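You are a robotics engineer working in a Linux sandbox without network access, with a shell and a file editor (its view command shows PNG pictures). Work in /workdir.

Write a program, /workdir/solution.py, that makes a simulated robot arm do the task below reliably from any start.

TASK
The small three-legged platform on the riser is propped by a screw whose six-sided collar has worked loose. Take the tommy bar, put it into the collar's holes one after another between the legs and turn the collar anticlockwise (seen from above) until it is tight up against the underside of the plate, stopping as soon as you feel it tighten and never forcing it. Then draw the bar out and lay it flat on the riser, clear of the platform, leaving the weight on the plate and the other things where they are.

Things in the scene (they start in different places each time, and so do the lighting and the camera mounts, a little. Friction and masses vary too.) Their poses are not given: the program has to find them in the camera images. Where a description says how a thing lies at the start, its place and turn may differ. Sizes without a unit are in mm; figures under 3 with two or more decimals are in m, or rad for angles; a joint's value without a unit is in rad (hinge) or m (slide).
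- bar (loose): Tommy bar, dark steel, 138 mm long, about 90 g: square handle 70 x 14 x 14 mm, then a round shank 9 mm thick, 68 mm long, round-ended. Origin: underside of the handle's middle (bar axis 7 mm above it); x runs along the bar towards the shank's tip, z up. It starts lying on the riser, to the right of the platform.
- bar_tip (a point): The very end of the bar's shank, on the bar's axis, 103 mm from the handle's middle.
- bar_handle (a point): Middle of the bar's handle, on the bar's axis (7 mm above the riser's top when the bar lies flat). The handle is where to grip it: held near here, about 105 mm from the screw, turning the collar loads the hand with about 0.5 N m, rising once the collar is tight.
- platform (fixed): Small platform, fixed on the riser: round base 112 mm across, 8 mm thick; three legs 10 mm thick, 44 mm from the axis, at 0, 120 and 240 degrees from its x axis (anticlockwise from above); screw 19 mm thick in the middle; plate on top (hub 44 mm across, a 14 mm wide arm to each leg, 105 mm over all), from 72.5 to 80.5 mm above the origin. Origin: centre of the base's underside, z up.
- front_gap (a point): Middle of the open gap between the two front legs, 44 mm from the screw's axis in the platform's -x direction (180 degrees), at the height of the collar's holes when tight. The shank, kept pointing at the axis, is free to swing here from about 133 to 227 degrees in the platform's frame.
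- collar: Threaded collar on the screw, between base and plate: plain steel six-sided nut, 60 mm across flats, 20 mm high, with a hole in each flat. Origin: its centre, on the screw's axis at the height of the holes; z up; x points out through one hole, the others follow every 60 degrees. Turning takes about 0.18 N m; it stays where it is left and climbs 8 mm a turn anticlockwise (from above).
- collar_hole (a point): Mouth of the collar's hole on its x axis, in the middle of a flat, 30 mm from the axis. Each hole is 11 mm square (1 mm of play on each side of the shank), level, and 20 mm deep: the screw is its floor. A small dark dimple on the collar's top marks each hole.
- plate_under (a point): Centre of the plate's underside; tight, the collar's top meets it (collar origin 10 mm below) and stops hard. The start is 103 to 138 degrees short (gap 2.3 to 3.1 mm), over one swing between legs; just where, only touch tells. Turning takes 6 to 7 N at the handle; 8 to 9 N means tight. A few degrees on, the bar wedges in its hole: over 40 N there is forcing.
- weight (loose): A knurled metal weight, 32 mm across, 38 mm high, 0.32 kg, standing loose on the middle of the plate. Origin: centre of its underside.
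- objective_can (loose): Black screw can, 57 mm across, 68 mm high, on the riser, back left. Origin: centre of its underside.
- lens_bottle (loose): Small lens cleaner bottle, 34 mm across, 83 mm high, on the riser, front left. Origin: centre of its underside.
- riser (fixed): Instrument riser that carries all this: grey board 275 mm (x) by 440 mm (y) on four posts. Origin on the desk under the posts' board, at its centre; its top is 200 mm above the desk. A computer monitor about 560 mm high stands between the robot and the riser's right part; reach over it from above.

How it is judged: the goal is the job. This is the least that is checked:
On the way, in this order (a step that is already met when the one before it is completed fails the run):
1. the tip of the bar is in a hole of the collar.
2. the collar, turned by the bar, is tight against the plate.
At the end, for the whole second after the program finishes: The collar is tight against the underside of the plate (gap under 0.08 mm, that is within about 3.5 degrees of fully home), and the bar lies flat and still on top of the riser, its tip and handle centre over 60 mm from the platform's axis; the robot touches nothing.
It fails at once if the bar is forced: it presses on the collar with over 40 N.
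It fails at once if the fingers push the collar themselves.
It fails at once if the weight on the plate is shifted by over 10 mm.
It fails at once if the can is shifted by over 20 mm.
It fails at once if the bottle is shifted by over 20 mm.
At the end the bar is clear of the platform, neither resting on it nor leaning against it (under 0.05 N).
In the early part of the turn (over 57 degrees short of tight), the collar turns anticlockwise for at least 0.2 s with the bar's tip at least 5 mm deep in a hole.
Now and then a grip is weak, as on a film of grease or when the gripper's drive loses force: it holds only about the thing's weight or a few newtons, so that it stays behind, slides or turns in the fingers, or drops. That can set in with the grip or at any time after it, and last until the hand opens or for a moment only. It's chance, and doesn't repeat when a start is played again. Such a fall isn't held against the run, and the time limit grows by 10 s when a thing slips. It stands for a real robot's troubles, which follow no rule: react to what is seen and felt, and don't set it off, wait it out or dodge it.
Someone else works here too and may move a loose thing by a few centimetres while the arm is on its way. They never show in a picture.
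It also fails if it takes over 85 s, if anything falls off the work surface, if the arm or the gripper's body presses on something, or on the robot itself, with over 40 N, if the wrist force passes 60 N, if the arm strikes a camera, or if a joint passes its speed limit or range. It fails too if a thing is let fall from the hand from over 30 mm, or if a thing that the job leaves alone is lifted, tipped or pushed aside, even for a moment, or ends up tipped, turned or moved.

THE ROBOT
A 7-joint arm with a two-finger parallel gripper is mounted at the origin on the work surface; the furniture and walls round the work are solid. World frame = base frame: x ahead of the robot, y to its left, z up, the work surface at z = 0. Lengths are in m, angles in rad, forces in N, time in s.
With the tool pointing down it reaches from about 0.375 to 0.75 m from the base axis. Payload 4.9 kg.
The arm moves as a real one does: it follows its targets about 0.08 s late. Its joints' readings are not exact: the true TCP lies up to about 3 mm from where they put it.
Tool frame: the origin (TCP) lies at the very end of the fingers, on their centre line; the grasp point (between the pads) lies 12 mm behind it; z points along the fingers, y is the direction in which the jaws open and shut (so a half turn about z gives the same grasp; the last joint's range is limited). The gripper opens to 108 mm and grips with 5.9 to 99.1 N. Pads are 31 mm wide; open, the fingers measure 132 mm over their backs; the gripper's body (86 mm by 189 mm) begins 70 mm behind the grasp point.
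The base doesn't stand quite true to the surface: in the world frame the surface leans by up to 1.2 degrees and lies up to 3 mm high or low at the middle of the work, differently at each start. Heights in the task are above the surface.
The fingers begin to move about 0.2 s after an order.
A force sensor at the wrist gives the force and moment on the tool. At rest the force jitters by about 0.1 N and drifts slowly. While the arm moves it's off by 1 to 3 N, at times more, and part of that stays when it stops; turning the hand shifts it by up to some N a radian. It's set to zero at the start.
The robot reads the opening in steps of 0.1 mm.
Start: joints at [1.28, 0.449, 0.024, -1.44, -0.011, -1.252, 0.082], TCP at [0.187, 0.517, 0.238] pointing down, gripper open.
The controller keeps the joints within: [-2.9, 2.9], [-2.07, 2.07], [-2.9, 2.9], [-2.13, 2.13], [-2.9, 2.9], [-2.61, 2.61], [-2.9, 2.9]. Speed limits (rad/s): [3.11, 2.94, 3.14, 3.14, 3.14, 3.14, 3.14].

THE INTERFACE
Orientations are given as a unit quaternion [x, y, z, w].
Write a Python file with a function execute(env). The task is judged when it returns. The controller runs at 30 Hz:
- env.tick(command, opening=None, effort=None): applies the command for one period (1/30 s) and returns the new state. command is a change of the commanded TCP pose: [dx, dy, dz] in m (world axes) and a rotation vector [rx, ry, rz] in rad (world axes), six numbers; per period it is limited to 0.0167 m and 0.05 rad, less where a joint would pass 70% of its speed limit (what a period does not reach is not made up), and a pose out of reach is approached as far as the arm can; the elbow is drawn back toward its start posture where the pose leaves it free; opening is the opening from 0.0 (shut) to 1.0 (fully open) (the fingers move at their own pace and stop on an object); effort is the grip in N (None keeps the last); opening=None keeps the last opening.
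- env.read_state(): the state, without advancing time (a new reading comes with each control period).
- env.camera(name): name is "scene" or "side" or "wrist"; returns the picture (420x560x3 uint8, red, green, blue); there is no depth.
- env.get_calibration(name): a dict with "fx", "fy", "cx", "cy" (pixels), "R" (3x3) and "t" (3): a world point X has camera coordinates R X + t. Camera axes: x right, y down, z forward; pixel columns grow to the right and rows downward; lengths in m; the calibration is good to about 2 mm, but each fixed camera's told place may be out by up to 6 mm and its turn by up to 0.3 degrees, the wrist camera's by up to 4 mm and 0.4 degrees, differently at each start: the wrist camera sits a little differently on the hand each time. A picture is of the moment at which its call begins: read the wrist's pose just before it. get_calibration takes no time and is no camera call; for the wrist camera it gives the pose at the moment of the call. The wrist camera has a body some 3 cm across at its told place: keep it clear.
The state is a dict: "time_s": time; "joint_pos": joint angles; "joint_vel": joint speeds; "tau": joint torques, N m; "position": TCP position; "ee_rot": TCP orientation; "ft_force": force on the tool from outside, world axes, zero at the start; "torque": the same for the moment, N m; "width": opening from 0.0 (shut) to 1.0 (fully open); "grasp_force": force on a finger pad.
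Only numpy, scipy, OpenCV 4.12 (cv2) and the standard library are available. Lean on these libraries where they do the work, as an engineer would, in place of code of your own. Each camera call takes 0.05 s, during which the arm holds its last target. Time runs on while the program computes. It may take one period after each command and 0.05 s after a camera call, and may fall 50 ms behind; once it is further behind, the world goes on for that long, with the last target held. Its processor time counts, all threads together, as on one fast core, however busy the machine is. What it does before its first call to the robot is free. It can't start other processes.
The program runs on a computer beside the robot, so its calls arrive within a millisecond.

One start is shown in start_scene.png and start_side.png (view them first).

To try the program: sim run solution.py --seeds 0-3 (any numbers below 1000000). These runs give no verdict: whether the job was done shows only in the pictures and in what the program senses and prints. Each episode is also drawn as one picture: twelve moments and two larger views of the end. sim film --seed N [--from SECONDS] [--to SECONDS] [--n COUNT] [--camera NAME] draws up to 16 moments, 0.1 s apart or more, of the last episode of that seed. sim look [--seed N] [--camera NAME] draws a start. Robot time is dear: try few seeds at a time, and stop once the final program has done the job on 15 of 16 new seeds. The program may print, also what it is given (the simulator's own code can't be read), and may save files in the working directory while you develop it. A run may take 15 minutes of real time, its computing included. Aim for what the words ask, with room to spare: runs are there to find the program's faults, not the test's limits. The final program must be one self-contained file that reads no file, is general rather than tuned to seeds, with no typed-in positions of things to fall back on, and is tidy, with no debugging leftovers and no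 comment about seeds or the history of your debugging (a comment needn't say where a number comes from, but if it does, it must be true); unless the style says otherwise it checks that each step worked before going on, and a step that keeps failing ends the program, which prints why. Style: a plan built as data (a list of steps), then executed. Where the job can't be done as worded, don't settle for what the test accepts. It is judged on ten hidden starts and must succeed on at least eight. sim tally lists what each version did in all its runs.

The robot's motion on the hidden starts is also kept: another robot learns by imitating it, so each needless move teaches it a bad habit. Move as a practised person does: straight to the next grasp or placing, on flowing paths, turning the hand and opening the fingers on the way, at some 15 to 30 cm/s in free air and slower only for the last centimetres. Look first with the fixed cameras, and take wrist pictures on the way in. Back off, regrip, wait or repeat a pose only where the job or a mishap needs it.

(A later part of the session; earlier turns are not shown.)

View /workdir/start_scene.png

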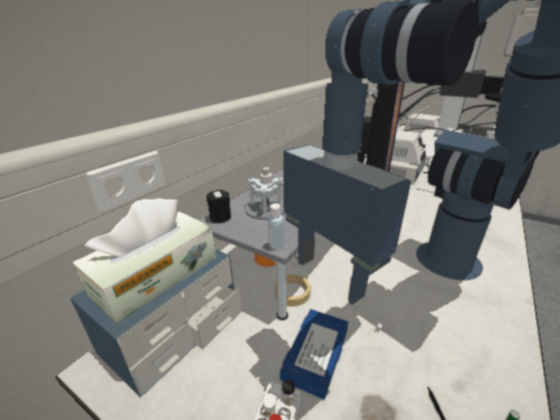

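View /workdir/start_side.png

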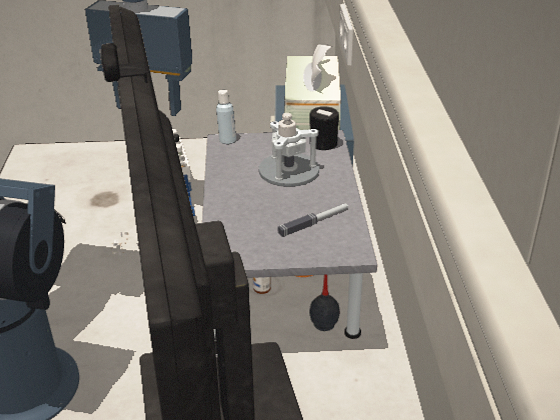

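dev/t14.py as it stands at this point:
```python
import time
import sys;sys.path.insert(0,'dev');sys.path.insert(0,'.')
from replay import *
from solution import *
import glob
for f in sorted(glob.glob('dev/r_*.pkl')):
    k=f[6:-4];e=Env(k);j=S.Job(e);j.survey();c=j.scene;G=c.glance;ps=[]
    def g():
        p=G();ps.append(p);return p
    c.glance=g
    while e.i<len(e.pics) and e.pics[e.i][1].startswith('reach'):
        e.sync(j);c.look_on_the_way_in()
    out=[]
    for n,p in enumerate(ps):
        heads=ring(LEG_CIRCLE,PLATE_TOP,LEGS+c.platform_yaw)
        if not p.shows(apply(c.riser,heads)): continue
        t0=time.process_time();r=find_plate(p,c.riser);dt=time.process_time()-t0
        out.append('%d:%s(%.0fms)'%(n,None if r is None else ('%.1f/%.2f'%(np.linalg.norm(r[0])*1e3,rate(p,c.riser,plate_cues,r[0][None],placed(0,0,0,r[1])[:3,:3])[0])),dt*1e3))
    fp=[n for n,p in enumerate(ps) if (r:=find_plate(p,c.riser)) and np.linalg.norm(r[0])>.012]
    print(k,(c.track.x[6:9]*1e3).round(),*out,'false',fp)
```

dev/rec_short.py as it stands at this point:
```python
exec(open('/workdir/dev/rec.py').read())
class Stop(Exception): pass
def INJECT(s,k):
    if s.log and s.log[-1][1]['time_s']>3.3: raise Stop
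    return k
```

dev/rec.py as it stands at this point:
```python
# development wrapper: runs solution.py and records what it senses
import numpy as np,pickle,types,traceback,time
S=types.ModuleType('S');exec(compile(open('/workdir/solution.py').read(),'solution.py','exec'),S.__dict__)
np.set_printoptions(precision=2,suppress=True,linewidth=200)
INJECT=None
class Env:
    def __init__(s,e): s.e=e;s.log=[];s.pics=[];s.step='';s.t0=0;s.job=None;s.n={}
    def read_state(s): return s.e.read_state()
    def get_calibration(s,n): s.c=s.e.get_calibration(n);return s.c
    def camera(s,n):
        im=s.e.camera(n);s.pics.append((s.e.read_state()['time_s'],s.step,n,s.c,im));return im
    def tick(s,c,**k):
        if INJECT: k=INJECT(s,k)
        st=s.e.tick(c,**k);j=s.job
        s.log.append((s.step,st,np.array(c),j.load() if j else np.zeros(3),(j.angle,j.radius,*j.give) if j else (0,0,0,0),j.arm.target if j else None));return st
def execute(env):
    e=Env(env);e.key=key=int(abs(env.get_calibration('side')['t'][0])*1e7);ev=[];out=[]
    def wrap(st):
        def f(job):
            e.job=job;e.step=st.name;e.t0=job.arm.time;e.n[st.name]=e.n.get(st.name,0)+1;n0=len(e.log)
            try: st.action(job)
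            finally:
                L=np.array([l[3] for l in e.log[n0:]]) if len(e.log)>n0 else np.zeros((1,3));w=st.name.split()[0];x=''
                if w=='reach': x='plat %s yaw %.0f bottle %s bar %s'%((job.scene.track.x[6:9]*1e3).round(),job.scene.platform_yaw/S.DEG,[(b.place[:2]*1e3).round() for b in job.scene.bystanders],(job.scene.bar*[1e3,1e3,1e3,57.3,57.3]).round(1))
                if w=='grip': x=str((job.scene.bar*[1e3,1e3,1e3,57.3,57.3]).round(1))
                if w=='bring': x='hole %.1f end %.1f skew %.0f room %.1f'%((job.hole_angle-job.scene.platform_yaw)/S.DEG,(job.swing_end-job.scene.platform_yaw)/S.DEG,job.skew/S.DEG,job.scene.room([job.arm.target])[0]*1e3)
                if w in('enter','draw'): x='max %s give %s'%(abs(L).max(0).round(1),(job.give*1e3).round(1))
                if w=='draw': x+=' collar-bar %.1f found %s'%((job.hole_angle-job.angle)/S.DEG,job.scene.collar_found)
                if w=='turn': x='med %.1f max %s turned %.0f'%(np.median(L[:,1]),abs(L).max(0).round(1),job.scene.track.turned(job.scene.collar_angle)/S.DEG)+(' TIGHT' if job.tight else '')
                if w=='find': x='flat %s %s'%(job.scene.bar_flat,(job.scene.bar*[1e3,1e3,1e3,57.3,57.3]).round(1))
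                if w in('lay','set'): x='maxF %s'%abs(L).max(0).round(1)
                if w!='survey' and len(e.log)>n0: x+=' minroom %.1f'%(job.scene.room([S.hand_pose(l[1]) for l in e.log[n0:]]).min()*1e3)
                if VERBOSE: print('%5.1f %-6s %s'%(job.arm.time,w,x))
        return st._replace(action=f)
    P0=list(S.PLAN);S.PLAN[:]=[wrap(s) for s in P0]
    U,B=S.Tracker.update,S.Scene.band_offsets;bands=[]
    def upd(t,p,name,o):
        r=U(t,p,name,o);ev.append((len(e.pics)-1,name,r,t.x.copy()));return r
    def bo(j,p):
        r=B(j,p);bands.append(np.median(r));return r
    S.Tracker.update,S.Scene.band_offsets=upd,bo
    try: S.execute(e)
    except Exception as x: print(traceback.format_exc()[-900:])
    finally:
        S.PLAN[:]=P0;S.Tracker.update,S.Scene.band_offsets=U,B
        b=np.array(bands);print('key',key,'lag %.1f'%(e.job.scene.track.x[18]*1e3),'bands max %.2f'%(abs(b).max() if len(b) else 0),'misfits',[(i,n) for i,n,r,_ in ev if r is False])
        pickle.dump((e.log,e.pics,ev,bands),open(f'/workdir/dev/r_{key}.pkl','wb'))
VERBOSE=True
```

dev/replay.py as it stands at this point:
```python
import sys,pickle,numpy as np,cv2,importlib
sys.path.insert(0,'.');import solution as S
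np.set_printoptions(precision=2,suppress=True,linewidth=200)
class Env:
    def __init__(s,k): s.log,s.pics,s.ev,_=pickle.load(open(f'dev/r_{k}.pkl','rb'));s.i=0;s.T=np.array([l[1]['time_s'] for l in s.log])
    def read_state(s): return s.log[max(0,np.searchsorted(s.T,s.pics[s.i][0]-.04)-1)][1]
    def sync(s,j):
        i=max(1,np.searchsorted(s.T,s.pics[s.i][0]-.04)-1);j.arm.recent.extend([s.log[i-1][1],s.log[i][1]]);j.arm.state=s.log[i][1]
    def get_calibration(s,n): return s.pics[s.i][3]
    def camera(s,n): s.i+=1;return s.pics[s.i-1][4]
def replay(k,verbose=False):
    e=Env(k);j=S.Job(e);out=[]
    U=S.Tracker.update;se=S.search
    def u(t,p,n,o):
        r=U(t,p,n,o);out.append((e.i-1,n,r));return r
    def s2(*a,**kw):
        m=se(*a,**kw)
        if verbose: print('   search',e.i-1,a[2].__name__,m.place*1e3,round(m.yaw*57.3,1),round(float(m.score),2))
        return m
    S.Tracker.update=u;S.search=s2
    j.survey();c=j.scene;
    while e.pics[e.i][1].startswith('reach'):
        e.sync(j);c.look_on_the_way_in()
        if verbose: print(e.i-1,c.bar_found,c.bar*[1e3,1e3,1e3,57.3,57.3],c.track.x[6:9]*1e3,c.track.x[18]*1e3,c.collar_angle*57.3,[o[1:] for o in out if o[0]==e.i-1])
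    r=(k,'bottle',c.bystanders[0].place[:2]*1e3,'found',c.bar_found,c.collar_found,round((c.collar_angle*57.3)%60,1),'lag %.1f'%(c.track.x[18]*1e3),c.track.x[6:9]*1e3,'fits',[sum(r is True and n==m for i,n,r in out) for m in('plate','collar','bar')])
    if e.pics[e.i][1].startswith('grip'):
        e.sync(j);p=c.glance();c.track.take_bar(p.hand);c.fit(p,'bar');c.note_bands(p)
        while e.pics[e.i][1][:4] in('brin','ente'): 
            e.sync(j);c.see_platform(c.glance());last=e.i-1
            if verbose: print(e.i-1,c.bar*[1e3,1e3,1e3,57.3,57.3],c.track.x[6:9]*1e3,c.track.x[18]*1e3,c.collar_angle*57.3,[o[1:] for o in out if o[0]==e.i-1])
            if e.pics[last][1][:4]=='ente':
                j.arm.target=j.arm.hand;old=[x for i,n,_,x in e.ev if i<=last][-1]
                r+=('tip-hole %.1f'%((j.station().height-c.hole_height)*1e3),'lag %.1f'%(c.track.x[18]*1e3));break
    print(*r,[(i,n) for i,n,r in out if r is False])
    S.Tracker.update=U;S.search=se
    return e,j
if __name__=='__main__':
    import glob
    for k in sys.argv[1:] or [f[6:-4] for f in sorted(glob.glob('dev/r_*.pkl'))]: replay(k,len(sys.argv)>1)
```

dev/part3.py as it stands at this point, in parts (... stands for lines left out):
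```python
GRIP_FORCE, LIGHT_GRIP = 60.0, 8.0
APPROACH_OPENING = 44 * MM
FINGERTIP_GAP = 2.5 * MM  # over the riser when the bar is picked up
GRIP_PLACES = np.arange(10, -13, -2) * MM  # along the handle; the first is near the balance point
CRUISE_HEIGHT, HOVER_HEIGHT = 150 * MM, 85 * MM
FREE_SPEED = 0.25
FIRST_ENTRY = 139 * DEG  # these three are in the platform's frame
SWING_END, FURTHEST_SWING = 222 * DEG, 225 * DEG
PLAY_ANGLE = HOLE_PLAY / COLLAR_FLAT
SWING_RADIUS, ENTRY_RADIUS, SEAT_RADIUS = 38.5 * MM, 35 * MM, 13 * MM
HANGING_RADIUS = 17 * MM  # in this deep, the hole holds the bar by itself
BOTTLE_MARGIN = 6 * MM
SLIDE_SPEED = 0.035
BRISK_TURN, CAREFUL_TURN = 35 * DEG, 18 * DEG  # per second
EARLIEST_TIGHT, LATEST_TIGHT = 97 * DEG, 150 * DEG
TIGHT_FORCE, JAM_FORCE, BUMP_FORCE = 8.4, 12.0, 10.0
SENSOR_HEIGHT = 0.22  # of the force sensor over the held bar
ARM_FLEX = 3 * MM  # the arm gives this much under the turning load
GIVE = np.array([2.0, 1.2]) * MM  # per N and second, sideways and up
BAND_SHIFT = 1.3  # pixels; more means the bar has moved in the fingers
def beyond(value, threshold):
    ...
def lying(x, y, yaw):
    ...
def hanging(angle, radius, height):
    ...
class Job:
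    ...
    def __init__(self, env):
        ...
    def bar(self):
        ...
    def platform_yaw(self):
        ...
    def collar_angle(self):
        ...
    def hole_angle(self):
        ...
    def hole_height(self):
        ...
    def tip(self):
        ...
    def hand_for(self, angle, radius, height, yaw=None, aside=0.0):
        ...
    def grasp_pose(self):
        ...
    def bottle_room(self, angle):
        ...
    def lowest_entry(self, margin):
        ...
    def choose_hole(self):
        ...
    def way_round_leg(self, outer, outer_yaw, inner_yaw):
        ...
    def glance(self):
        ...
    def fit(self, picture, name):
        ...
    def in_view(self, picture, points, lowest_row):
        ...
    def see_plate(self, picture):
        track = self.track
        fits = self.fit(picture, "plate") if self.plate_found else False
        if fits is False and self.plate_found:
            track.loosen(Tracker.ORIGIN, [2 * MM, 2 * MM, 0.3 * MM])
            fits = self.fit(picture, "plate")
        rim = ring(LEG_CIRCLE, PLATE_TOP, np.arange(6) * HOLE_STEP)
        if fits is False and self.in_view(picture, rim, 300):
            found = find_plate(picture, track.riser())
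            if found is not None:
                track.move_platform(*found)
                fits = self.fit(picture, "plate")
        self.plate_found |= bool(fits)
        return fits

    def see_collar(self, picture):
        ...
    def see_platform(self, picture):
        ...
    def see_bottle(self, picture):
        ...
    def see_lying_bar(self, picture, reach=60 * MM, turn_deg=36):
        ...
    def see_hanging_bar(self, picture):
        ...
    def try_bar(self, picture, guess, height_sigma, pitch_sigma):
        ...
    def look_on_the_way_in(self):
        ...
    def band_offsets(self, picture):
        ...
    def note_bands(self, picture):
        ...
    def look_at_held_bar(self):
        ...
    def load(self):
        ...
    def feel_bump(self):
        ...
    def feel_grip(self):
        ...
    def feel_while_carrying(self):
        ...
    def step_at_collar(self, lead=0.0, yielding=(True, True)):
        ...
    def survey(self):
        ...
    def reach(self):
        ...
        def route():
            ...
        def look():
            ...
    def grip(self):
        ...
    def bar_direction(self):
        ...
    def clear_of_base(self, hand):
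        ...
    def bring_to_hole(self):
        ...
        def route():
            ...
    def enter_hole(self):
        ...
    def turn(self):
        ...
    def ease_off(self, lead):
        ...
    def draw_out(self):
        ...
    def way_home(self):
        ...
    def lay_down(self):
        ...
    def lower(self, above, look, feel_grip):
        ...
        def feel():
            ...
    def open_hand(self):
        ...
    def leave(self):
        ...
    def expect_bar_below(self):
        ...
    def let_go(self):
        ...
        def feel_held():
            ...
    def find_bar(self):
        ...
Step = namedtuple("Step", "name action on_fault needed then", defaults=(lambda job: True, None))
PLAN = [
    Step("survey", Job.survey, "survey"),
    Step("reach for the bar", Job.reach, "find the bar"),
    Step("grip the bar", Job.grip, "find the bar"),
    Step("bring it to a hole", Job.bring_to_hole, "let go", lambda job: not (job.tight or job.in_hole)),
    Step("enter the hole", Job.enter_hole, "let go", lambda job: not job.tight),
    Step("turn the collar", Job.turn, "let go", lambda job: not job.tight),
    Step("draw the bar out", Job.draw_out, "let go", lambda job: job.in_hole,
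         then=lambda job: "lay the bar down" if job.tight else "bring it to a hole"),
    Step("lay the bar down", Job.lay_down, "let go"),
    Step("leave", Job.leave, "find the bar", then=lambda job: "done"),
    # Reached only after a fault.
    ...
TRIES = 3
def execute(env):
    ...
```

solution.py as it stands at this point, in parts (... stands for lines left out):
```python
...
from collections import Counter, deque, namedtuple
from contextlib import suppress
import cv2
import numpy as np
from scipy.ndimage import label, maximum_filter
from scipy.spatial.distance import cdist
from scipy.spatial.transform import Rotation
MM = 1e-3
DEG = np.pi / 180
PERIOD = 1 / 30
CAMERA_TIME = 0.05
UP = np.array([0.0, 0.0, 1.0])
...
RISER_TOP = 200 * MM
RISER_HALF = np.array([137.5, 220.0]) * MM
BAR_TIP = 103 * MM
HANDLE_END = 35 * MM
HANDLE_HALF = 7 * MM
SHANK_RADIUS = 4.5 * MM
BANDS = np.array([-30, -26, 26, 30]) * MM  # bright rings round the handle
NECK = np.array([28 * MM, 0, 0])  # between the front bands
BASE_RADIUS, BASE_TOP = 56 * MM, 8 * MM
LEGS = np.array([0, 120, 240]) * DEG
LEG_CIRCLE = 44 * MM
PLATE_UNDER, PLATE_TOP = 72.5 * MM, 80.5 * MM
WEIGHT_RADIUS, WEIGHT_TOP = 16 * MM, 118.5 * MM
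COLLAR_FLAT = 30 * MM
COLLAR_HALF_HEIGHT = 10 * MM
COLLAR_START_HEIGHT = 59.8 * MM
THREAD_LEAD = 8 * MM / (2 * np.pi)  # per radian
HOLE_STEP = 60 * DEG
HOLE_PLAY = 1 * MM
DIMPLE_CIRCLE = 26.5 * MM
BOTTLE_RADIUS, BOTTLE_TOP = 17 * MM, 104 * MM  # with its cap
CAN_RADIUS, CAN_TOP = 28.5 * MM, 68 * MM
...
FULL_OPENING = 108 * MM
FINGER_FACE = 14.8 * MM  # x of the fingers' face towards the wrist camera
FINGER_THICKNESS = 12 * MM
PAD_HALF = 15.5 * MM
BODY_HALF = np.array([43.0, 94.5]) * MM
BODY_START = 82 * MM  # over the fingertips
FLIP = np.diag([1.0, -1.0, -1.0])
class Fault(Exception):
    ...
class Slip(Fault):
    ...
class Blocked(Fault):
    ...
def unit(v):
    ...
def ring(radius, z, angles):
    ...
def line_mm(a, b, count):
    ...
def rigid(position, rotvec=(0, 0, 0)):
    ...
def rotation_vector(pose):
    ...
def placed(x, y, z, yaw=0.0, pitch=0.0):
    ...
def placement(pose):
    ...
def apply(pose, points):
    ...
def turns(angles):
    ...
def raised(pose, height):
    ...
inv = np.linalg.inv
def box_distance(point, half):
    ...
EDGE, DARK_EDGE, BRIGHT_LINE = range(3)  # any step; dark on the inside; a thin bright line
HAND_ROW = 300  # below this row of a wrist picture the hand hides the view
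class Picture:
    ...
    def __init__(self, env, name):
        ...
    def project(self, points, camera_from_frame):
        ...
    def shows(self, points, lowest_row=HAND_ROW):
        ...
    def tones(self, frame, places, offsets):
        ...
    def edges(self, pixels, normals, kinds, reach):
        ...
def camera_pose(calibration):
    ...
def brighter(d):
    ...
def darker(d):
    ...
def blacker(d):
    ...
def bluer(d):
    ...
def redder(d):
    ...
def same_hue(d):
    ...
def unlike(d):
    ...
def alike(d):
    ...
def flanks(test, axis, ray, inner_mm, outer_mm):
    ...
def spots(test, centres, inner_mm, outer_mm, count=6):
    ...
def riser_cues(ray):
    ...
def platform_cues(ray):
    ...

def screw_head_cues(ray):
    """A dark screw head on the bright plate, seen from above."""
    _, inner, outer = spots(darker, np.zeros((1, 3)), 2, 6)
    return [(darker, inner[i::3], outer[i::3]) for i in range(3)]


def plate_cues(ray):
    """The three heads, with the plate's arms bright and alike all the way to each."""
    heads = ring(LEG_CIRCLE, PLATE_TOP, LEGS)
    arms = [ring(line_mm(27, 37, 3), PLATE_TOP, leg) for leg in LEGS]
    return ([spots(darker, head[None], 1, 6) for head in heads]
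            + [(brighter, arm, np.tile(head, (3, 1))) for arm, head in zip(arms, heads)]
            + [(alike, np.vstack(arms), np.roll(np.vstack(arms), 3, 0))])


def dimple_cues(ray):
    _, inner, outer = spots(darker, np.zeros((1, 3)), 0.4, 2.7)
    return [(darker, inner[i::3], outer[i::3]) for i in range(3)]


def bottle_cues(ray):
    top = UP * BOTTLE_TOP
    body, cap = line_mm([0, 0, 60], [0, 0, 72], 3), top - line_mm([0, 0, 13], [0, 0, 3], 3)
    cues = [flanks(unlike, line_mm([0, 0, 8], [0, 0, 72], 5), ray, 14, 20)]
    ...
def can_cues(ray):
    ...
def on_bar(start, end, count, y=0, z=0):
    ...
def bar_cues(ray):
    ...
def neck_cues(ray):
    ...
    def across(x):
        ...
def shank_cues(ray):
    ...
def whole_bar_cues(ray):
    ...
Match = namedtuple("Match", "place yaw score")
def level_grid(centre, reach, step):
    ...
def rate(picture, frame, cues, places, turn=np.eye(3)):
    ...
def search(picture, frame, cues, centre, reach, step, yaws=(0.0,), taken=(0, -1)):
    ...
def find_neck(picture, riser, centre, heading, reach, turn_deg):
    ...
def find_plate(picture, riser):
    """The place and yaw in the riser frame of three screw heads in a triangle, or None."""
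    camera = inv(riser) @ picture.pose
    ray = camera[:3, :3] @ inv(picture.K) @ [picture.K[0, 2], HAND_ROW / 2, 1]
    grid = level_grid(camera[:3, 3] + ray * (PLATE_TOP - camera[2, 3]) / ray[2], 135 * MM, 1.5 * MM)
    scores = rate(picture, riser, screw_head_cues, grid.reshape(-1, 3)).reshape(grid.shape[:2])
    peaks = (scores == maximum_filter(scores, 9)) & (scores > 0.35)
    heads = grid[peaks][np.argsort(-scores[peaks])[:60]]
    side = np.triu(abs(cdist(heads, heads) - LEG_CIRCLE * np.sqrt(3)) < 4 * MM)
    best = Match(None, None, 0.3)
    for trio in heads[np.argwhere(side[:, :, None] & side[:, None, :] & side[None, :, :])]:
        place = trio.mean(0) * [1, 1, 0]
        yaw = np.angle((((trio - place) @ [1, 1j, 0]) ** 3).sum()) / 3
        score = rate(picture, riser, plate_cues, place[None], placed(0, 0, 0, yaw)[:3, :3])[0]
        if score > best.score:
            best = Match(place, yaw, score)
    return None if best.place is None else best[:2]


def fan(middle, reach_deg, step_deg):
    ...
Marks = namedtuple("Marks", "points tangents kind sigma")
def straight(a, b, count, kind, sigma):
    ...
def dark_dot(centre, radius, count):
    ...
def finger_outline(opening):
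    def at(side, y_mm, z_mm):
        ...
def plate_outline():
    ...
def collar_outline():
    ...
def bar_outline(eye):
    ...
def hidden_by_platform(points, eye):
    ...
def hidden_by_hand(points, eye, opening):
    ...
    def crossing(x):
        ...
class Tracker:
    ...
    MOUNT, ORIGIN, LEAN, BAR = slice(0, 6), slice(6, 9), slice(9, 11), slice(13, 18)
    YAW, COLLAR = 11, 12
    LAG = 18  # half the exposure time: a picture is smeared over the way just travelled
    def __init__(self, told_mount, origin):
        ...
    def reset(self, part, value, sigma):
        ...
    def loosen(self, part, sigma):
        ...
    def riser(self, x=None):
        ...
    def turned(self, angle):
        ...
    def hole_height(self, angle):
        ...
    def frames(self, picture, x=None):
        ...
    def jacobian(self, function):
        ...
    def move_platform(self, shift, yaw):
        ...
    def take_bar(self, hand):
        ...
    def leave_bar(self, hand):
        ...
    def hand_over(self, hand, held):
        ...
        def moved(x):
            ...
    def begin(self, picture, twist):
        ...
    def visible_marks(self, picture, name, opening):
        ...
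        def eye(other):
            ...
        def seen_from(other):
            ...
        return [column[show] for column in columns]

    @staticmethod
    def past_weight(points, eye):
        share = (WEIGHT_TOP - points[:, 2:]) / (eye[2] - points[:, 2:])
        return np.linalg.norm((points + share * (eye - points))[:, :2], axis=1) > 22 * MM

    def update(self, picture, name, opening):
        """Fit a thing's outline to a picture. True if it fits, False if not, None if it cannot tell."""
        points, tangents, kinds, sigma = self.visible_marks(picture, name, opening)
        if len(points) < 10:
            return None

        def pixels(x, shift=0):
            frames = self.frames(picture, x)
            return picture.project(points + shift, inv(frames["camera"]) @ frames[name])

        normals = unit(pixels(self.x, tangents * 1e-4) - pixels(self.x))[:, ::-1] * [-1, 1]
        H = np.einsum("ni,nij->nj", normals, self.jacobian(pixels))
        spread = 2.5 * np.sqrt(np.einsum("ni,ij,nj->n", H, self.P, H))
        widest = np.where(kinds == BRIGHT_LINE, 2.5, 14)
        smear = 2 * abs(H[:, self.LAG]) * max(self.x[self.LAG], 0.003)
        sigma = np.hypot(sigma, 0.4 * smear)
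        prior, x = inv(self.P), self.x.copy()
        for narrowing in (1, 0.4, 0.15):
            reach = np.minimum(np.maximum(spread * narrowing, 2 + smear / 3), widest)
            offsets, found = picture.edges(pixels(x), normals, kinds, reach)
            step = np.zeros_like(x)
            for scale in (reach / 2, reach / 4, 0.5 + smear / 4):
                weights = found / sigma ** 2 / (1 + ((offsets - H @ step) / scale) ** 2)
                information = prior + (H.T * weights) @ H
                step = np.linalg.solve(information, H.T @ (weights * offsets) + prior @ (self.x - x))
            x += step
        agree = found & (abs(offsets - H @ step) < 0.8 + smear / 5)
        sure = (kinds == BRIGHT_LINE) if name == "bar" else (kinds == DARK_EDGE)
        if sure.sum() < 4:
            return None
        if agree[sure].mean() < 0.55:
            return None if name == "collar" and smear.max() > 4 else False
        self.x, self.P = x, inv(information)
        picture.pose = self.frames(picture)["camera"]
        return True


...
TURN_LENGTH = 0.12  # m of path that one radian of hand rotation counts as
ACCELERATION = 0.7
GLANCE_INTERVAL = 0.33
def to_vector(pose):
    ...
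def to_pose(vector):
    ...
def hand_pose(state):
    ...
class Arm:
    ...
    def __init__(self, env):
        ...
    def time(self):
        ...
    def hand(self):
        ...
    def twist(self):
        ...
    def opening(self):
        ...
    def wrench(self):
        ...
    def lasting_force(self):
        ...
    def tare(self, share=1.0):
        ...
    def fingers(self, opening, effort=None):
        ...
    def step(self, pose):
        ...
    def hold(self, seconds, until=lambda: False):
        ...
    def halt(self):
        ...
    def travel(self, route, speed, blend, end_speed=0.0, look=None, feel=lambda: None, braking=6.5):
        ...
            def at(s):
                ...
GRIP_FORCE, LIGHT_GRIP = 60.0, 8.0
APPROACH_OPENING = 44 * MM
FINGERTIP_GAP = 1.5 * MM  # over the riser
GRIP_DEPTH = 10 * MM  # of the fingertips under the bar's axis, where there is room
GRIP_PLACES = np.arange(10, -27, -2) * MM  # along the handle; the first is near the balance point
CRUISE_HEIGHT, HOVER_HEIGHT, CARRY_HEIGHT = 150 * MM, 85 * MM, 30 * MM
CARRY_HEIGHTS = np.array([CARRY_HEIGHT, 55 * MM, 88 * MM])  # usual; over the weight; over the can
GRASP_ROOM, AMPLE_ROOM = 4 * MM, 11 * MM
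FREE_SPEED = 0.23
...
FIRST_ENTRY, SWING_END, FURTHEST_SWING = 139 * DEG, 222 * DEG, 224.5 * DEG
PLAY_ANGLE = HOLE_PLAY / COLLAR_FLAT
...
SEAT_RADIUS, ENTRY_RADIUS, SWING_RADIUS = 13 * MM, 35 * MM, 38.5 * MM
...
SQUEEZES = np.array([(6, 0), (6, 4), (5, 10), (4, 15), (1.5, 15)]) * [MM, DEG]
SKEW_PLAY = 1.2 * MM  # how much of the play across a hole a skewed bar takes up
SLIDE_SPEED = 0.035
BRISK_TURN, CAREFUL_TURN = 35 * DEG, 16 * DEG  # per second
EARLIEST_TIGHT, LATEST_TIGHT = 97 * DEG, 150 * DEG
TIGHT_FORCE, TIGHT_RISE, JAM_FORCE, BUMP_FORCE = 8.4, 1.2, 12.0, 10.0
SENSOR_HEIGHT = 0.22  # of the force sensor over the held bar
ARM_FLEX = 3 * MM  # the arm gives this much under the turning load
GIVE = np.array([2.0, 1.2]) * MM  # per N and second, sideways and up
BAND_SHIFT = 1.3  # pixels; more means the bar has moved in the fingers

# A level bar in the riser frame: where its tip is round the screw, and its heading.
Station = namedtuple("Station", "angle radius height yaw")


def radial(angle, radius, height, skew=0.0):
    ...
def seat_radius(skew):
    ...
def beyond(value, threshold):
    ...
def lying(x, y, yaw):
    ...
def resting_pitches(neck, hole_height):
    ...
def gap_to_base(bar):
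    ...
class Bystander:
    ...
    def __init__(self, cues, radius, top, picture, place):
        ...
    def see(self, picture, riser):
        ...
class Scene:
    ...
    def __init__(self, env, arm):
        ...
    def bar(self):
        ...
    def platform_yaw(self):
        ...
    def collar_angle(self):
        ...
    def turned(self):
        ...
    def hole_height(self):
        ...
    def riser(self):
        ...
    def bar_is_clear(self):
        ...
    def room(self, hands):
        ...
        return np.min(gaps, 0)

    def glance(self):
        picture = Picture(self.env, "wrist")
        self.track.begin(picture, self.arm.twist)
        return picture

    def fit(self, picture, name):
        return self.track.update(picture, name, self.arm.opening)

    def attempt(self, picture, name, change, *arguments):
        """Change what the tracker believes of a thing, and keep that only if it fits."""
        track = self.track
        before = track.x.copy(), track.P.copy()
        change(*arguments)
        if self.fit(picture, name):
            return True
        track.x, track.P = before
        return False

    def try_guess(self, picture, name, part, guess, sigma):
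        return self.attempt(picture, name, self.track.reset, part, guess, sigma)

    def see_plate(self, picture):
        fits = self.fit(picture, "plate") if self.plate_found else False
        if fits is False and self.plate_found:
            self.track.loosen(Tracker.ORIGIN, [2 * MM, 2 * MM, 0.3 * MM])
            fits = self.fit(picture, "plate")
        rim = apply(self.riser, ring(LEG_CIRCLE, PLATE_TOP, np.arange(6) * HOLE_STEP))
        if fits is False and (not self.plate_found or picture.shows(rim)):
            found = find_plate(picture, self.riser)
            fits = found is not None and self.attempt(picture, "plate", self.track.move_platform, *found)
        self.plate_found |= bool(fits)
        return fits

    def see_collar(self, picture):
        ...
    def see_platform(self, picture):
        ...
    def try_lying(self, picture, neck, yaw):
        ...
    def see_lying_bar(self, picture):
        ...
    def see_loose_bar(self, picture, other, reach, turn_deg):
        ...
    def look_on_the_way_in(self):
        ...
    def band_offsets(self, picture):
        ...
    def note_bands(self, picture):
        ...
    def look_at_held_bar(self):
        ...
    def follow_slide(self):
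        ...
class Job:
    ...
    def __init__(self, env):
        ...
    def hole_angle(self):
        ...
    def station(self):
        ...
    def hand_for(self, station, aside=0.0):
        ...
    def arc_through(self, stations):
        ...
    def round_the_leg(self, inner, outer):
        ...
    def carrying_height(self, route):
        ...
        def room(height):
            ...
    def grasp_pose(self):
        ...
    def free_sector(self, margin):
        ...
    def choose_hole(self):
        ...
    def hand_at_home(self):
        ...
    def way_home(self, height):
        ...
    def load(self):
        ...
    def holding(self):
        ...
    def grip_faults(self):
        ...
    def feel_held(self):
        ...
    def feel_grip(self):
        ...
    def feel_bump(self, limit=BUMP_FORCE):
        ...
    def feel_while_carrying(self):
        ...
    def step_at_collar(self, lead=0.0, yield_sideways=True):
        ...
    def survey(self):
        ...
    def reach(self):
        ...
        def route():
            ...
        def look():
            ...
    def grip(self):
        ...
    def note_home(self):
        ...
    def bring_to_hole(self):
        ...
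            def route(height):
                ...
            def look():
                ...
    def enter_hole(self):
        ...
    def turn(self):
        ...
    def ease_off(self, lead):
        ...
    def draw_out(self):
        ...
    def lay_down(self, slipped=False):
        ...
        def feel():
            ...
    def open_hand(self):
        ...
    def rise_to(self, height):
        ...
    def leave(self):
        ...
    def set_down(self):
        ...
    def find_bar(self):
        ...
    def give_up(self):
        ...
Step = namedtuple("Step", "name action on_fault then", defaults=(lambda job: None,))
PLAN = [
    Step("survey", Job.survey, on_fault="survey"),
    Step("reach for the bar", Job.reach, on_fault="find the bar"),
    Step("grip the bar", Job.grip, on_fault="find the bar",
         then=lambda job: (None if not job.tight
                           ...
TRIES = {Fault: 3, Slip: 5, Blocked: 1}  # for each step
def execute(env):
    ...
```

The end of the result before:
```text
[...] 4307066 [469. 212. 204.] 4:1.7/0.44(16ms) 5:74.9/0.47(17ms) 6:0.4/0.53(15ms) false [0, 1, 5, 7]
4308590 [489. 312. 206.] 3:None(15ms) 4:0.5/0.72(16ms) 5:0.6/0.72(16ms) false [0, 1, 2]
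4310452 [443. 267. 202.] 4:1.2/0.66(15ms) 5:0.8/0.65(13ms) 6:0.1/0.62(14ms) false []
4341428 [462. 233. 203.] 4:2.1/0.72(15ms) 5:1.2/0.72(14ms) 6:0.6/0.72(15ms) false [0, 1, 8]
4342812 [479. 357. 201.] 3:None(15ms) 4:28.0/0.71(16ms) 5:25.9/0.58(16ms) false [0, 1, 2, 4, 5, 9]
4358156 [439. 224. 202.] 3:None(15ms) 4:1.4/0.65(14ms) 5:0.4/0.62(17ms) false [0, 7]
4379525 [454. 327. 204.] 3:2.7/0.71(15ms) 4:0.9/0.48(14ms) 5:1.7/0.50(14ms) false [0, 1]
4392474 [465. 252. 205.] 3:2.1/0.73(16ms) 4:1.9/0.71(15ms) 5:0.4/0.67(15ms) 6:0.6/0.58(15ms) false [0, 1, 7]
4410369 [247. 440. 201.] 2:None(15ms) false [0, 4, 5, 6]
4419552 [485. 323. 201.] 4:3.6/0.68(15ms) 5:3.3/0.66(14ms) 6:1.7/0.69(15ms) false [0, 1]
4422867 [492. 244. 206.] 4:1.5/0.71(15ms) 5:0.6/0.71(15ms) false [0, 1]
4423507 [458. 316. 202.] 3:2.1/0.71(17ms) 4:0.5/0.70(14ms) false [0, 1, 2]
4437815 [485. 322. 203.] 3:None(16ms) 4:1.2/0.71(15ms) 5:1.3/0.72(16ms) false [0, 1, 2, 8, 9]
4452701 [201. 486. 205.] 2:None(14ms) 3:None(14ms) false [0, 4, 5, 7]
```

```bash
cd /workdir && cat > dev/t15.py <<'E'
import sys;sys.path.insert(0,'dev');sys.path.insert(0,'.')
import v4;sys.modules['solution']=v4
from replay import *
from v4 import *
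from scipy.spatial.distance import cdist
import glob
data=[]
for f in sorted(glob.glob('dev/r_*.pkl')):
    k=f[6:-4];e=Env(k);j=S.Job(e);j.survey();c=j.scene;G=c.glance;ps=[]
    def g():
        p=G();ps.append(p);return p
    c.glance=g
    while e.i<len(e.pics) and e.pics[e.i][1].startswith('reach'):
        e.sync(j);c.look_on_the_way_in()
    for n,p in enumerate(ps):
        camera = inv(c.riser) @ p.pose
        ray = camera[:3, :3] @ inv(p.K) @ [p.K[0, 2], HAND_ROW / 2, 1]
        grid = level_grid(camera[:3, 3] + ray * (PLATE_TOP - camera[2, 3]) / ray[2], 135 * MM, 1.5 * MM)
        sc = rate(p, c.riser, screw_head_cues, grid.reshape(-1, 3)).reshape(grid.shape[:2])
        pk = (sc == maximum_filter(sc, 9)) & (sc > 0.35);heads=grid[pk][np.argsort(-sc[pk])[:60]]
        side = np.triu(abs(cdist(heads, heads) - LEG_CIRCLE * np.sqrt(3)) < 4 * MM);T=[]
        for trio in heads[np.argwhere(side[:, :, None] & side[:, None, :] & side[None, :, :])]:
            place = trio.mean(0) * [1, 1, 0];yaw = np.angle((((trio - place) @ [1, 1j, 0]) ** 3).sum()) / 3
            T.append((place,yaw,np.linalg.norm(place)<.006 and abs(yaw-c.platform_yaw)<.08))
        data.append((k,n,p,c.riser,T))
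pickle.dump(data,open('dev/trios.pkl','wb'));print(sum(len(d[4]) for d in data),sum(t[2] for d in data for t in d[4]))
E
python3 dev/t15.py; cat > dev/t16.py <<'E'
import sys;sys.path.insert(0,'dev');sys.path.insert(0,'.')
import pickle,v4
from solution import *
data=pickle.load(open('dev/trios.pkl','rb'))
def pool(ray):
    heads = ring(LEG_CIRCLE, PLATE_TOP, LEGS);h3=np.repeat(heads,3,0)
    arms=np.vstack([ring(line_mm(28, 38, 3), PLATE_TOP, leg) for leg in LEGS])
    out=(LEGS[:,None]+np.array([-80,0,80])*DEG).ravel()
    eye_in,eye_out=h3+ring(5.8*MM,0,out),h3+ring(11*MM,0,out)
    gaps=(LEGS[:,None]+np.array([40,60,80])*DEG).ravel()
    base=ring(47*MM,BASE_TOP,gaps);air=ring(46*MM,PLATE_TOP,gaps);wt=ring(13*MM,104*MM,gaps);knob=ring(4*MM,WEIGHT_TOP,gaps)
    r={'heads':spots(darker,heads,1,6)}
    for n,(x,y) in dict(arm_head=(arms,h3),eye=(eye_in,eye_out),arm_arm=(arms,np.roll(arms,3,0)),eye_eye=(eye_in,np.roll(eye_in,4,0)),head_head=(h3,np.roll(h3,3,0)),arm_eye=(arms,eye_in),arm_air=(arms,air),wt_air=(wt,air),arm_wt=(arms,wt),wt_head=(wt,h3),knob_head=(knob,h3),wt_wt=(wt,np.roll(wt,4,0)),air_air=(air,np.roll(air,4,0))).items():
        for t in (brighter,redder,same_hue,alike,bluer): r[n+'.'+t.__name__]=(t,x,y)
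    return r
X,Y=[],[]
for k,n,p,riser,T in data:
    for place,yaw,ok in T:
        R=placed(0,0,0,yaw)[:3,:3];P=pool(None)
        X.append([rate(p,riser,lambda r:[c],place[None],R)[0] for c in P.values()]);Y.append(ok)
X,Y=np.array(X),np.array(Y);T,F=X[Y],X[~Y];names=list(P)
dp=(T.mean(0)-F.mean(0))/np.sqrt(T.var(0)+F.var(0))
for k in np.argsort(-abs(dp))[:22]: print('%-22s d %.2f  true %.2f (min %.2f) false %.2f (p99 %.2f)'%(names[k],dp[k],T[:,k].mean(),T[:,k].min(),F[:,k].mean(),np.percentile(F[:,k],99)))
E
python3 dev/t16.py
```

```text
391 48
eye.brighter           d 4.30  true 0.60 (min 0.41) false -0.08 (p99 0.24)
arm_eye.alike          d 3.16  true 0.51 (min 0.16) false -0.28 (p99 0.27)
heads                  d 2.77  true 0.77 (min 0.64) false 0.42 (p99 0.66)
eye_eye.alike          d 2.37  true 0.41 (min -0.30) false -0.44 (p99 0.22)
head_head.alike        d 1.97  true 0.40 (min -0.21) false -0.41 (p99 0.52)
head_head.same_hue     d 1.91  true 0.52 (min 0.45) false -0.28 (p99 0.51)
eye.alike              d -1.85  true -0.18 (min -0.56) false 0.27 (p99 0.58)
arm_air.brighter       d 1.80  true 0.56 (min 0.30) false 0.03 (p99 0.61)
eye_eye.same_hue       d 1.77  true 0.46 (min -0.06) false -0.15 (p99 0.48)
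arm_eye.same_hue       d 1.72  true 0.51 (min 0.35) false 0.04 (p99 0.51)
wt_air.brighter        d 1.49  true 0.50 (min -0.02) false 0.06 (p99 0.61)
arm_arm.alike          d 1.47  true 0.42 (min -0.16) false -0.19 (p99 0.57)
air_air.alike          d 1.10  true 0.18 (min -0.32) false -0.29 (p99 0.41)
air_air.same_hue       d 1.09  true 0.40 (min 0.09) false 0.01 (p99 0.54)
arm_wt.bluer           d 1.06  true 0.24 (min 0.07) false 0.02 (p99 0.46)
arm_head.brighter      d 1.05  true 0.77 (min 0.70) false 0.55 (p99 0.83)
arm_wt.alike           d 1.01  true 0.33 (min -0.27) false -0.04 (p99 0.49)
arm_arm.same_hue       d 0.99  true 0.49 (min -0.03) false 0.12 (p99 0.54)
arm_head.alike         d -0.94  true -0.67 (min -0.75) false -0.38 (p99 0.35)
wt_head.brighter       d 0.87  true 0.75 (min 0.55) false 0.54 (p99 0.86)
arm_head.same_hue      d 0.86  true 0.33 (min -0.49) false -0.00 (p99 0.52)
arm_wt.redder          d -0.80  true -0.19 (min -0.42) false -0.02 (p99 0.51)
```

```bash
cd /workdir && python3 - <<'E'
s=open('solution.py').read()
i=s.index("def plate_cues(");j=s.index("def dimple_cues(")
s=s[:i]+'''def plate_cues(ray):
    """Three like screw heads, each in the bright round end of an arm; seen from above."""
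    centres = ring(LEG_CIRCLE, PLATE_TOP, LEGS)
    heads = np.repeat(centres, 3, 0)
    arms = ring(np.tile(line_mm(28, 38, 3), 3), PLATE_TOP, np.repeat(LEGS, 3))
    outward = ring(MM, 0, np.add.outer(LEGS, fan(0, 80, 80)).ravel())
    between = ring(46 * MM, PLATE_TOP, np.add.outer(LEGS, fan(60 * DEG, 20, 20)).ravel())
    return [spots(darker, centres, 1, 6), (same_hue, heads, np.roll(heads, 3, 0)),
            (brighter, heads + 5.8 * outward, heads + 11 * outward),
            (alike, arms, heads + 5.8 * outward), (brighter, arms, between)]


'''+s[j:]
s=s.replace("best = Match(None, None, 0.3)","best = Match(None, None, 0.36)")
open('solution.py','w').write(s)
E
cat > dev/t17.py <<'E'
import sys;sys.path.insert(0,'dev');sys.path.insert(0,'.')
import pickle,v4
from solution import *
data=pickle.load(open('dev/trios.pkl','rb'));X,Y=[],[]
for k,n,p,riser,T in data:
    for place,yaw,ok in T: X.append(rate(p,riser,plate_cues,place[None],placed(0,0,0,yaw)[:3,:3])[0]);Y.append(ok)
X,Y=np.array(X),np.array(Y);print(np.sort(X[Y])[:8].round(2),np.sort(X[~Y])[-8:].round(2))
E
python3 dev/t17.py; python3 dev/t14.py
```

```text
[0.4  0.41 0.45 0.45 0.5  0.5  0.51 0.51] [0.17 0.19 0.2  0.21 0.21 0.25 0.59 0.6 ]
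4149349 [476. 258. 206.] 4:0.9/0.61(14ms) 5:1.0/0.61(13ms) 6:0.4/0.63(14ms) false []
4215090 [504. 261. 203.] 4:0.9/0.54(17ms) 5:0.6/0.59(17ms) false []
4234253 [490. 349. 201.] 3:None(15ms) 4:1.8/0.58(18ms) 5:1.4/0.59(15ms) false []
4247135 [493. 253. 202.] 4:2.1/0.59(15ms) 5:1.3/0.59(15ms) 6:0.2/0.58(15ms) false []
4291396 [498. 299. 206.] 4:1.3/0.61(15ms) 5:0.4/0.56(14ms) false []
4305810 [437. 273. 200.] 3:2.4/0.44(14ms) 4:1.7/0.46(15ms) 5:0.4/0.49(14ms) false []
4307066 [469. 212. 204.] 4:1.7/0.52(15ms) 5:0.6/0.41(16ms) 6:0.4/0.51(14ms) false []
4308590 [489. 312. 206.] 3:None(14ms) 4:0.5/0.58(15ms) 5:0.6/0.58(15ms) false []
4310452 [443. 267. 202.] 4:1.2/0.57(15ms) 5:0.8/0.57(14ms) 6:0.1/0.55(14ms) false []
4341428 [462. 233. 203.] 4:2.1/0.59(16ms) 5:1.2/0.58(14ms) 6:0.6/0.59(15ms) false []
4342812 [479. 357. 201.] 3:None(14ms) 4:28.0/0.60(15ms) 5:25.9/0.59(17ms) false [4, 5]
4358156 [439. 224. 202.] 3:None(15ms) 4:1.4/0.59(15ms) 5:0.4/0.62(16ms) false []
4379525 [454. 327. 204.] 3:2.7/0.59(15ms) 4:0.9/0.51(15ms) 5:1.7/0.56(15ms) false []
4392474 [465. 252. 205.] 3:2.1/0.61(18ms) 4:1.9/0.60(14ms) 5:0.4/0.57(15ms) 6:0.6/0.58(16ms) false []
4410369 [497. 310. 202.] 3:None(14ms) 4:0.3/0.50(14ms) 5:0.8/0.40(15ms) false []
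4419552 [485. 323. 201.] 4:3.6/0.56(14ms) 5:3.3/0.55(15ms) 6:1.7/0.58(15ms) false []
4422867 [492. 244. 206.] 4:1.5/0.58(16ms) 5:0.6/0.57(16ms) false []
4423507 [458. 316. 202.] 3:2.1/0.60(18ms) 4:0.5/0.60(16ms) false []
4437815 [485. 322. 203.] 3:None(15ms) 4:1.2/0.59(15ms) 5:1.3/0.59(16ms) false []
4452701 [484. 329. 202.] 4:2.2/0.53(16ms) 5:1.2/0.56(16ms) false []
```

```bash
cd /workdir && sed -i 's/Match(None, None, 0.36)/Match(None, None, 0.33)/' solution.py && python3 dev/replay.py 4342812 2>&1 | cut -c1-200; python3 - <<'E'
import pickle,numpy as np
log,pics,ev,_=pickle.load(open('/workdir/dev/r_4342812.pkl','rb'))
for i,n,r,x in ev:
    if n=='plate': print(i,pics[i][1],r,(x[6:9]*1e3).round())
E
```

```text
   search 0 platform_cues [447. 290. 200.] -30.0 0.35
   search 0 riser_cues [433.5 238.  200. ] 0.0 0.48
   search 0 can_cues [469. 245. 200.] 0.0 0.48
   search 0 bottle_cues [352. 385. 200.] 0.0 0.5
   search 0 bar_cues [452.  90. 207.] 45.0 0.66
2 False [ -26.16 -266.62    7.     45.      0.  ] [478.16 356.62 200.  ] 5.0 0.0 []
3 False [ -26.16 -266.62    7.     45.      0.  ] [478.16 356.62 200.  ] 5.0 0.0 []
4 False [ -26.16 -266.62    7.     45.      0.  ] [478.16 356.62 200.  ] 4.999999999028945 0.0 [('fingers', True)]
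5 False [ -26.16 -266.62    7.     45.      0.  ] [478.16 356.62 200.  ] 4.999999998057093 0.0 [('fingers', True)]
6 False [ -26.16 -266.62    7.     45.      0.  ] [478.16 356.62 200.  ] 5.000000009374939 0.0 [('fingers', True), ('plate', False)]
7 False [ -26.16 -266.62    7.     45.      0.  ] [478.16 356.62 200.  ] 5.000000010481504 0.0 [('fingers', True), ('plate', False)]
   search 8 neck_cues [ 2. 15.  0.] 0.0 0.34
   search 8 neck_cues [ 5. 12.  0.] 0.0 0.34
   search 8 neck_cues [6. 9. 0.] 0.0 0.47
   search 8 neck_cues [7. 3. 0.] 0.0 0.55
   search 8 neck_cues [8. 3. 0.] 0.0 0.36
   search 8 neck_cues [10.  9.  0.] 0.0 0.33
   search 8 neck_cues [10.  6.  0.] 0.0 0.23
   search 8 shank_cues [0.5 0.  0. ] -2.0 0.55
   search 8 shank_cues [ 0.5 -5.   0. ] 8.0 0.56
   search 8 shank_cues [-0.5 -1.   0. ] -12.0 0.56
8 True [ -24.14 -258.65    7.     42.77    0.  ] [479.03 356.08 199.93] 5.061800313947513 0.0 [('bar', True)]
9 True [ -24.36 -258.42    7.     43.51    0.  ] [479.03 356.01 200.19] 4.9184280319000475 0.0 [('bar', True)]
10 True [ -24.94 -257.76    7.     43.57   -0.  ] [478.9  357.24 201.46] 7.010786299760671 0.0 [('bar', True)]
11 True [ -25.08 -257.62    7.     43.87   -0.  ] [478.85 357.18 201.26] 7.057036968698548 0.0 [('bar', True)]
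13 [-10.8   -0.09   3.69  -0.03  -0.52] [478.77 357.04 200.65] 6.876755738157502 0.0 []
14 [-10.8   -0.09   3.69  -0.03  -0.52] [478.77 357.04 200.65] 6.876755738157502 0.0 []
15 [-10.8   -0.09   3.69  -0.03  -0.52] [478.77 357.04 200.65] 6.876755738157502 0.0 []
16 [-10.8   -0.09   3.69  -0.03  -0.52] [478.77 357.04 200.65] 6.876755738157502 0.0 []
17 [-10.8   -0.09   3.69  -0.03  -0.52] [478.77 357.04 200.65] 6.876755738157502 0.0 []
18 [-10.8   -0.09   3.69  -0.03  -0.52] [478.77 357.04 200.65] 6.876755738157502 0.0 []
4342812 bottle [355.  386.5] found True False 0.0 lag 7.1 [478.85 357.18 201.26] fits [0, 0, 4] tip-hole 2.4 lag 6.9 [(6, 'plate'), (7, 'plate')]
6 reach for the bar False [507. 356. 200.]
7 reach for the bar True [505. 357. 203.]
8 reach for the bar True [505. 357. 204.]
9 reach for the bar None [504. 357. 204.]
10 reach for the bar None [504. 357. 204.]
11 reach for the bar None [504. 357. 203.]
13 bring it to a hole None [504. 357. 203.]
14 bring it to a hole None [504. 357. 203.]
15 bring it to a hole True [504. 357. 203.]
16 bring it to a hole True [505. 357. 203.]
17 bring it to a hole True [505. 358. 204.]
18 enter the hole True [505. 358. 204.]
19 draw the bar out True [505. 358. 204.]
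```

```bash
cd /workdir && python3 - <<'E'
s=open('solution.py').read()
def rep(a,b,n=1):
    global s
    assert s.count(a)==n,(a,s.count(a))
    s=s.replace(a,b)
rep("def update(self, picture, name, opening):","def update(self, picture, name, opening, widest):")
rep("widest = np.where(kinds == BRIGHT_LINE, 2.5, 14)","widest = np.where(kinds == BRIGHT_LINE, 2.5, widest)")
rep('''    def fit(self, picture, name):
        return self.track.update(picture, name, self.arm.opening)
''','''    def fit(self, picture, name, widest=14):
        """Edges are sought up to widest pixels from where they are expected."""
        return self.track.update(picture, name, self.arm.opening, widest)
''')
open('solution.py','w').write(s)
for f in('dev/rec.py','dev/replay.py'):
    r=open(f).read().replace("def upd(t,p,name,o):","def upd(t,p,name,*o):").replace("U(t,p,name,o)","U(t,p,name,*o)").replace("def u(t,p,n,o):","def u(t,p,n,*o):").replace("U(t,p,n,o)","U(t,p,n,*o)");open(f,'w').write(r)
E
cat > dev/t18.py <<'E'
import sys;sys.path.insert(0,'dev');sys.path.insert(0,'.')
from replay import *
from solution import *
import glob
W=(2.5,3.5,5,7,14);tot=[]
for f in sorted(glob.glob('dev/r_*.pkl')):
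    k=f[6:-4];e=Env(k);j=S.Job(e);j.survey();c=j.scene;t=c.track;out=[]
    truth=[x for i,n,r,x in e.ev if e.pics[i][1].startswith('reach')][-1]
    while e.i<len(e.pics) and e.pics[e.i][1].startswith('reach'):
        e.sync(j);p=c.glance()
        if c.finger_fits<5 and abs(c.arm.opening-APPROACH_OPENING)<.5*MM: c.finger_fits+=bool(c.fit(p,'fingers'))
        r=find_plate(p,c.riser)
        if r is None: continue
        x,P,pose=t.x.copy(),t.P.copy(),p.pose.copy();row=[]
        for w in W:
            t.move_platform(*r);ok=c.fit(p,'plate',w);row.append(bool(ok));
            if w==3.5: err=(t.x[6:9]-truth[6:9])*1e3
            t.x,t.P,p.pose=x.copy(),P.copy(),pose.copy()
        tot.append(row);out.append(''.join('+' if a else '-' for a in row)+str(err.round(1)))
    print(k,*out)
print(np.mean(tot,0))
E
python3 dev/t18.py
```

```text
4149349 +++++[ 0.1 -0.1 -0.8] +++++[-0.7 -0.4 -0.4] +++++[-1.  -0.2 -0.2]
4215090 +++++[ 0.2 -0.1 -0.1] +++++[-0.6 -0.3  0.9]
4234253 +++++[0.9 1.7 0.5] +++++[0.6 1.  0. ]
4247135 +++++[ 1.2  1.2 -0.1] +++++[ 0.7  1.4 -0.1] +++++[ 0.   1.3 -0. ]
4291396 +++++[-0.9 -0.2 -0.4] +++++[-1.7 -0.7 -0.3]
4305810 ++---[ 3.4 -1.8  0.2] +++++[ 2.3 -1.6 -0.4] ++---[ 1.1 -1.8 -0.9]
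4307066 +++++[ 1.5  0.9 -0.2] +++++[0.9 0.7 0. ] +++++[0.2 0.4 0.6]
4308590 +++++[ 1.4  0.5 -0.2] +++++[ 1.3  0.7 -0.4]
4310452 +++++[ 1.9 -0.  -0.4] +++++[ 1.1  0.1 -0.5] +++++[0.1 0.2 0.2]
4341428 +++++[1.9 2.4 0.9] +++++[0.9 2.  0.8] +++++[0.5 1.6 0.9]
4342812 -+---[ 2.1 -0.4 -0.8] -----[ 1.1 -0.7 -3.5]
4358156 +++++[ 1.4 -0.7  0.1] +++++[ 0.2 -0.6  0.5]
4379525 +++++[2.1 1.4 0.3] +++++[1.3 1.  0.2] +++++[ 0.6  1.4 -0. ]
4392474 +++++[-0.   2.2  0.4] +++++[-0.8  1.7  0.5] +++++[-1.3  1.2  0.9]
4410369 +++++[-2.1  0.1  0.5] +++++[-2.3  0.1  0.2]
4419552 +++--[ 3.4 -1.4 -1.2] +++++[ 2.8 -1.8 -1.6] ++-+-[ 1.1 -2.1 -0.5]
4422867 +++++[ 0.5  2.  -0.1] +++++[-0.2  1.5 -0. ]
4423507 +++++[ 1.3  2.4 -0. ] +++++[ 0.4  2.1 -0.4]
4437815 +++++[ 0.5 -0.5 -0.3] +++++[-0.2 -0.5 -0.3]
4452701 +++++[ 3.   0.5 -0.1] +++++[ 1.4  0.5 -1. ]
[0.96 0.98 0.9  0.9  0.88]
```

```bash
cd /workdir && python3 - <<'E'
s=open('solution.py').read()
def rep(a,b,n=1):
    global s
    assert s.count(a)==n,(a,s.count(a))
    s=s.replace(a,b)
rep("def fit(self, picture, name, widest=14):","def fit(self, picture, name, widest=WIDE_SEARCH):")
rep("def attempt(self, picture, name, change, *arguments):","def attempt(self, picture, name, change, widest=WIDE_SEARCH):")
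rep('''        change(*arguments)
        if self.fit(picture, name):''','''        change()
        if self.fit(picture, name, widest):''')
rep("self.attempt(picture, name, self.track.reset, part, guess, sigma)","self.attempt(picture, name, lambda: self.track.reset(part, guess, sigma))")
rep('''            fits = found is not None and self.attempt(picture, "plate", self.track.move_platform, *found)
''','''            if found is not None:
                fits = self.attempt(picture, "plate", lambda: self.track.move_platform(*found), CLOSE_SEARCH)
''')
rep('''BAND_SHIFT = 1.3''','''WIDE_SEARCH, CLOSE_SEARCH = 14, 3.5  # pixels
BAND_SHIFT = 1.3''')
rep('''lambda: self.track.move_platform(*found), CLOSE_SEARCH)''','''lambda: self.track.move_platform(*found),
                                    CLOSE_SEARCH)''')
open('solution.py','w').write(s)
E
python3 dev/replay.py 2>&1 | cut -c1-170; for s in 112 268; do sim run dev/rec.py --seeds $s | grep -v drawn; done; sim tally | tail -2
```

```text
4149349 bottle [343.5 403.5] found True True 46.0 lag 1.2 [475.77 257.57 205.9 ] fits [4, 4, 5] []
4215090 bottle [372.5 387. ] found True True 48.8 lag 5.0 [504.42 261.38 202.55] fits [3, 3, 4] []
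Traceback (most recent call last):
  File "/workdir/dev/replay.py", line 39, in <module>
    for k in sys.argv[1:] or [f[6:-4] for f in sorted(glob.glob('dev/r_*.pkl'))]: replay(k,len(sys.argv)>1)
                                                                                  ~~~~~~^^^^^^^^^^^^^^^^^^^
  File "/workdir/dev/replay.py", line 28, in replay
    while e.pics[e.i][1][:4] in('brin','ente'):
          ~~~~~~^^^^^
IndexError: list index out of range
seed 112: ran (22.13 s, 0.45 s of it while the program computed)
  peaks (forces smoothed over 0.04 s; joint_speed as a share of its limit): {'wrist_N': 9.79, 'joint_speed': 0.5}
  printed:
      0.0 survey 
      3.8 reach  plat [486. 321. 200.] yaw -7 bottle [array([338., 397.]), array([455., 428.])] bar [ -66.4 -228.5    7.    30.1   -0. ] minroom 40.4
      4.3 grip   [-10.5   0.    5.    0.   -0. ] minroom 120.8
      6.1 bring  hole 175.6 end 224.7 skew 0 room 12.2 minroom 12.6
      6.9 enter  max [1.2 0.2 3. ] give [ 0.  -0.7] minroom 12.2
      8.8 turn   med 6.8 max [1.6 6.9 1.9] turned 47 minroom 18.7
      9.4 draw   max [1.4 0.2 0.5] give [ 0.  -0.7] collar-bar 0.5 found True minroom 24.3
     10.3 bring  hole 162.5 end 223.9 skew 15 room 8.4 minroom 8.2
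     10.8 enter  max [0.5 0.2 1.3] give [ 0. -0.] minroom 8.2
     13.4 turn   med 6.8 max [2.  7.1 2.2] turned 106 minroom 14.7
     14.0 draw   max [1.2 0.1 1.2] give [ 0.  -0.5] collar-bar 1.0 found True minroom 25.0
     15.0 bring  hole 161.8 end 223.9 skew 15 room 7.6 minroom 7.4
     15.5 enter  max [0.4 0.1 0.9] give [0. 0.] minroom 7.4
     17.0 turn   med 6.6 max [3.2 9.9 5.6] turned 123 TIGHT minroom 12.9
     17.6 draw   max [1.5 1.2 4.9] give [ 0.1 -0.6] collar-bar 0.6 found True minroom 19.8
     19.9 lay    maxF [3.5 1.2 1.6] minroom 2.6
     20.7 leave   minroom 123.4
    Done: the collar turned under 6.9 N and came tight after 120 degrees; the bar lies on the riser.
    key 4419552 lag 12.1 bands max 0.10 misfits [(6, 'plate'), (8, 'plate'), (30, 'plate'), (30, 'plate')]
1 run
seed 268: ran (22.88 s, 0.72 s of it while the program computed)
  peaks (forces smoothed over 0.04 s; joint_speed as a share of its limit): {'wrist_N': 10.58, 'joint_speed': 0.52}
  printed:
      0.0 survey 
      3.5 reach  plat [497. 312. 202.] yaw 5 bottle [array([354., 436.]), array([396., 369.])] bar [ -79.9 -179.4    7.    16.9   -0. ] minroom 40.7
    3.5 s, reach for the bar: the bar is not where it was
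      4.7 find   flat True [ -80.4 -181.     7.    18.7    0. ] minroom 78.2
      5.8 reach  plat [497. 313. 203.] yaw 5 bottle [array([354., 436.]), array([396., 369.])] bar [ -80.5 -180.8    7.    19.2    0. ] minroom 78.5
      6.3 grip   [-9.8  0.1  5.3  0.1 -0. ] minroom 81.9
      7.7 bring  hole 170.6 end 224.6 skew 10 room 14.7 minroom 14.9
      8.3 enter  max [0.9 0.3 0.9] give [0. 0.] minroom 13.2
     10.4 turn   med 7.1 max [1.6 7.3 1.5] turned 52 minroom 13.4
     10.9 draw   max [1.  0.3 1.2] give [ 0. -0.] collar-bar 2.4 found True minroom 26.6
     11.9 bring  hole 163.6 end 224.5 skew 15 room 6.8 minroom 7.0
     12.4 enter  max [0.5 0.8 0.5] give [0. 0.] minroom 6.3
     15.2 turn   med 7.0 max [2.2 7.4 1.8] turned 112 minroom 7.2
     15.8 draw   max [0.4 0.4 1. ] give [ 0. -0.] collar-bar 2.2 found True minroom 26.7
     16.8 bring  hole 163.1 end 224.5 skew 15 room 5.9 minroom 6.1
     17.3 enter  max [1.  0.8 0.3] give [0. 0.] minroom 5.4
     17.9 turn   med 5.3 max [ 1.1 11.4  3. ] turned 115 TIGHT minroom 3.5
     18.3 draw   max [1.2 0.4 0.8] give [ 0.  -0.2] collar-bar 2.5 found True minroom -0.8
     20.6 lay    maxF [3.  1.5 3.6] minroom -7.8
     21.4 leave   minroom 81.2
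    Done: the collar turned under 7.2 N and came tight after 113 degrees; the bar lies on the riser.
    key 4259792 lag 12.3 bands max 0.07 misfits [(8, 'plate'), (10, 'bar'), (10, 'bar'), (17, 'plate'), (17, 'plate'), (32, 'plate'), (32, 'plate')]
1 run
version 12, dev/rec.py: 2 runs, on seeds 112,268; peak wrist force 11 N, highest fall 0 mm, largest shift of a thing to be left alone 0 mm
The program as it stands hasn't run.
```

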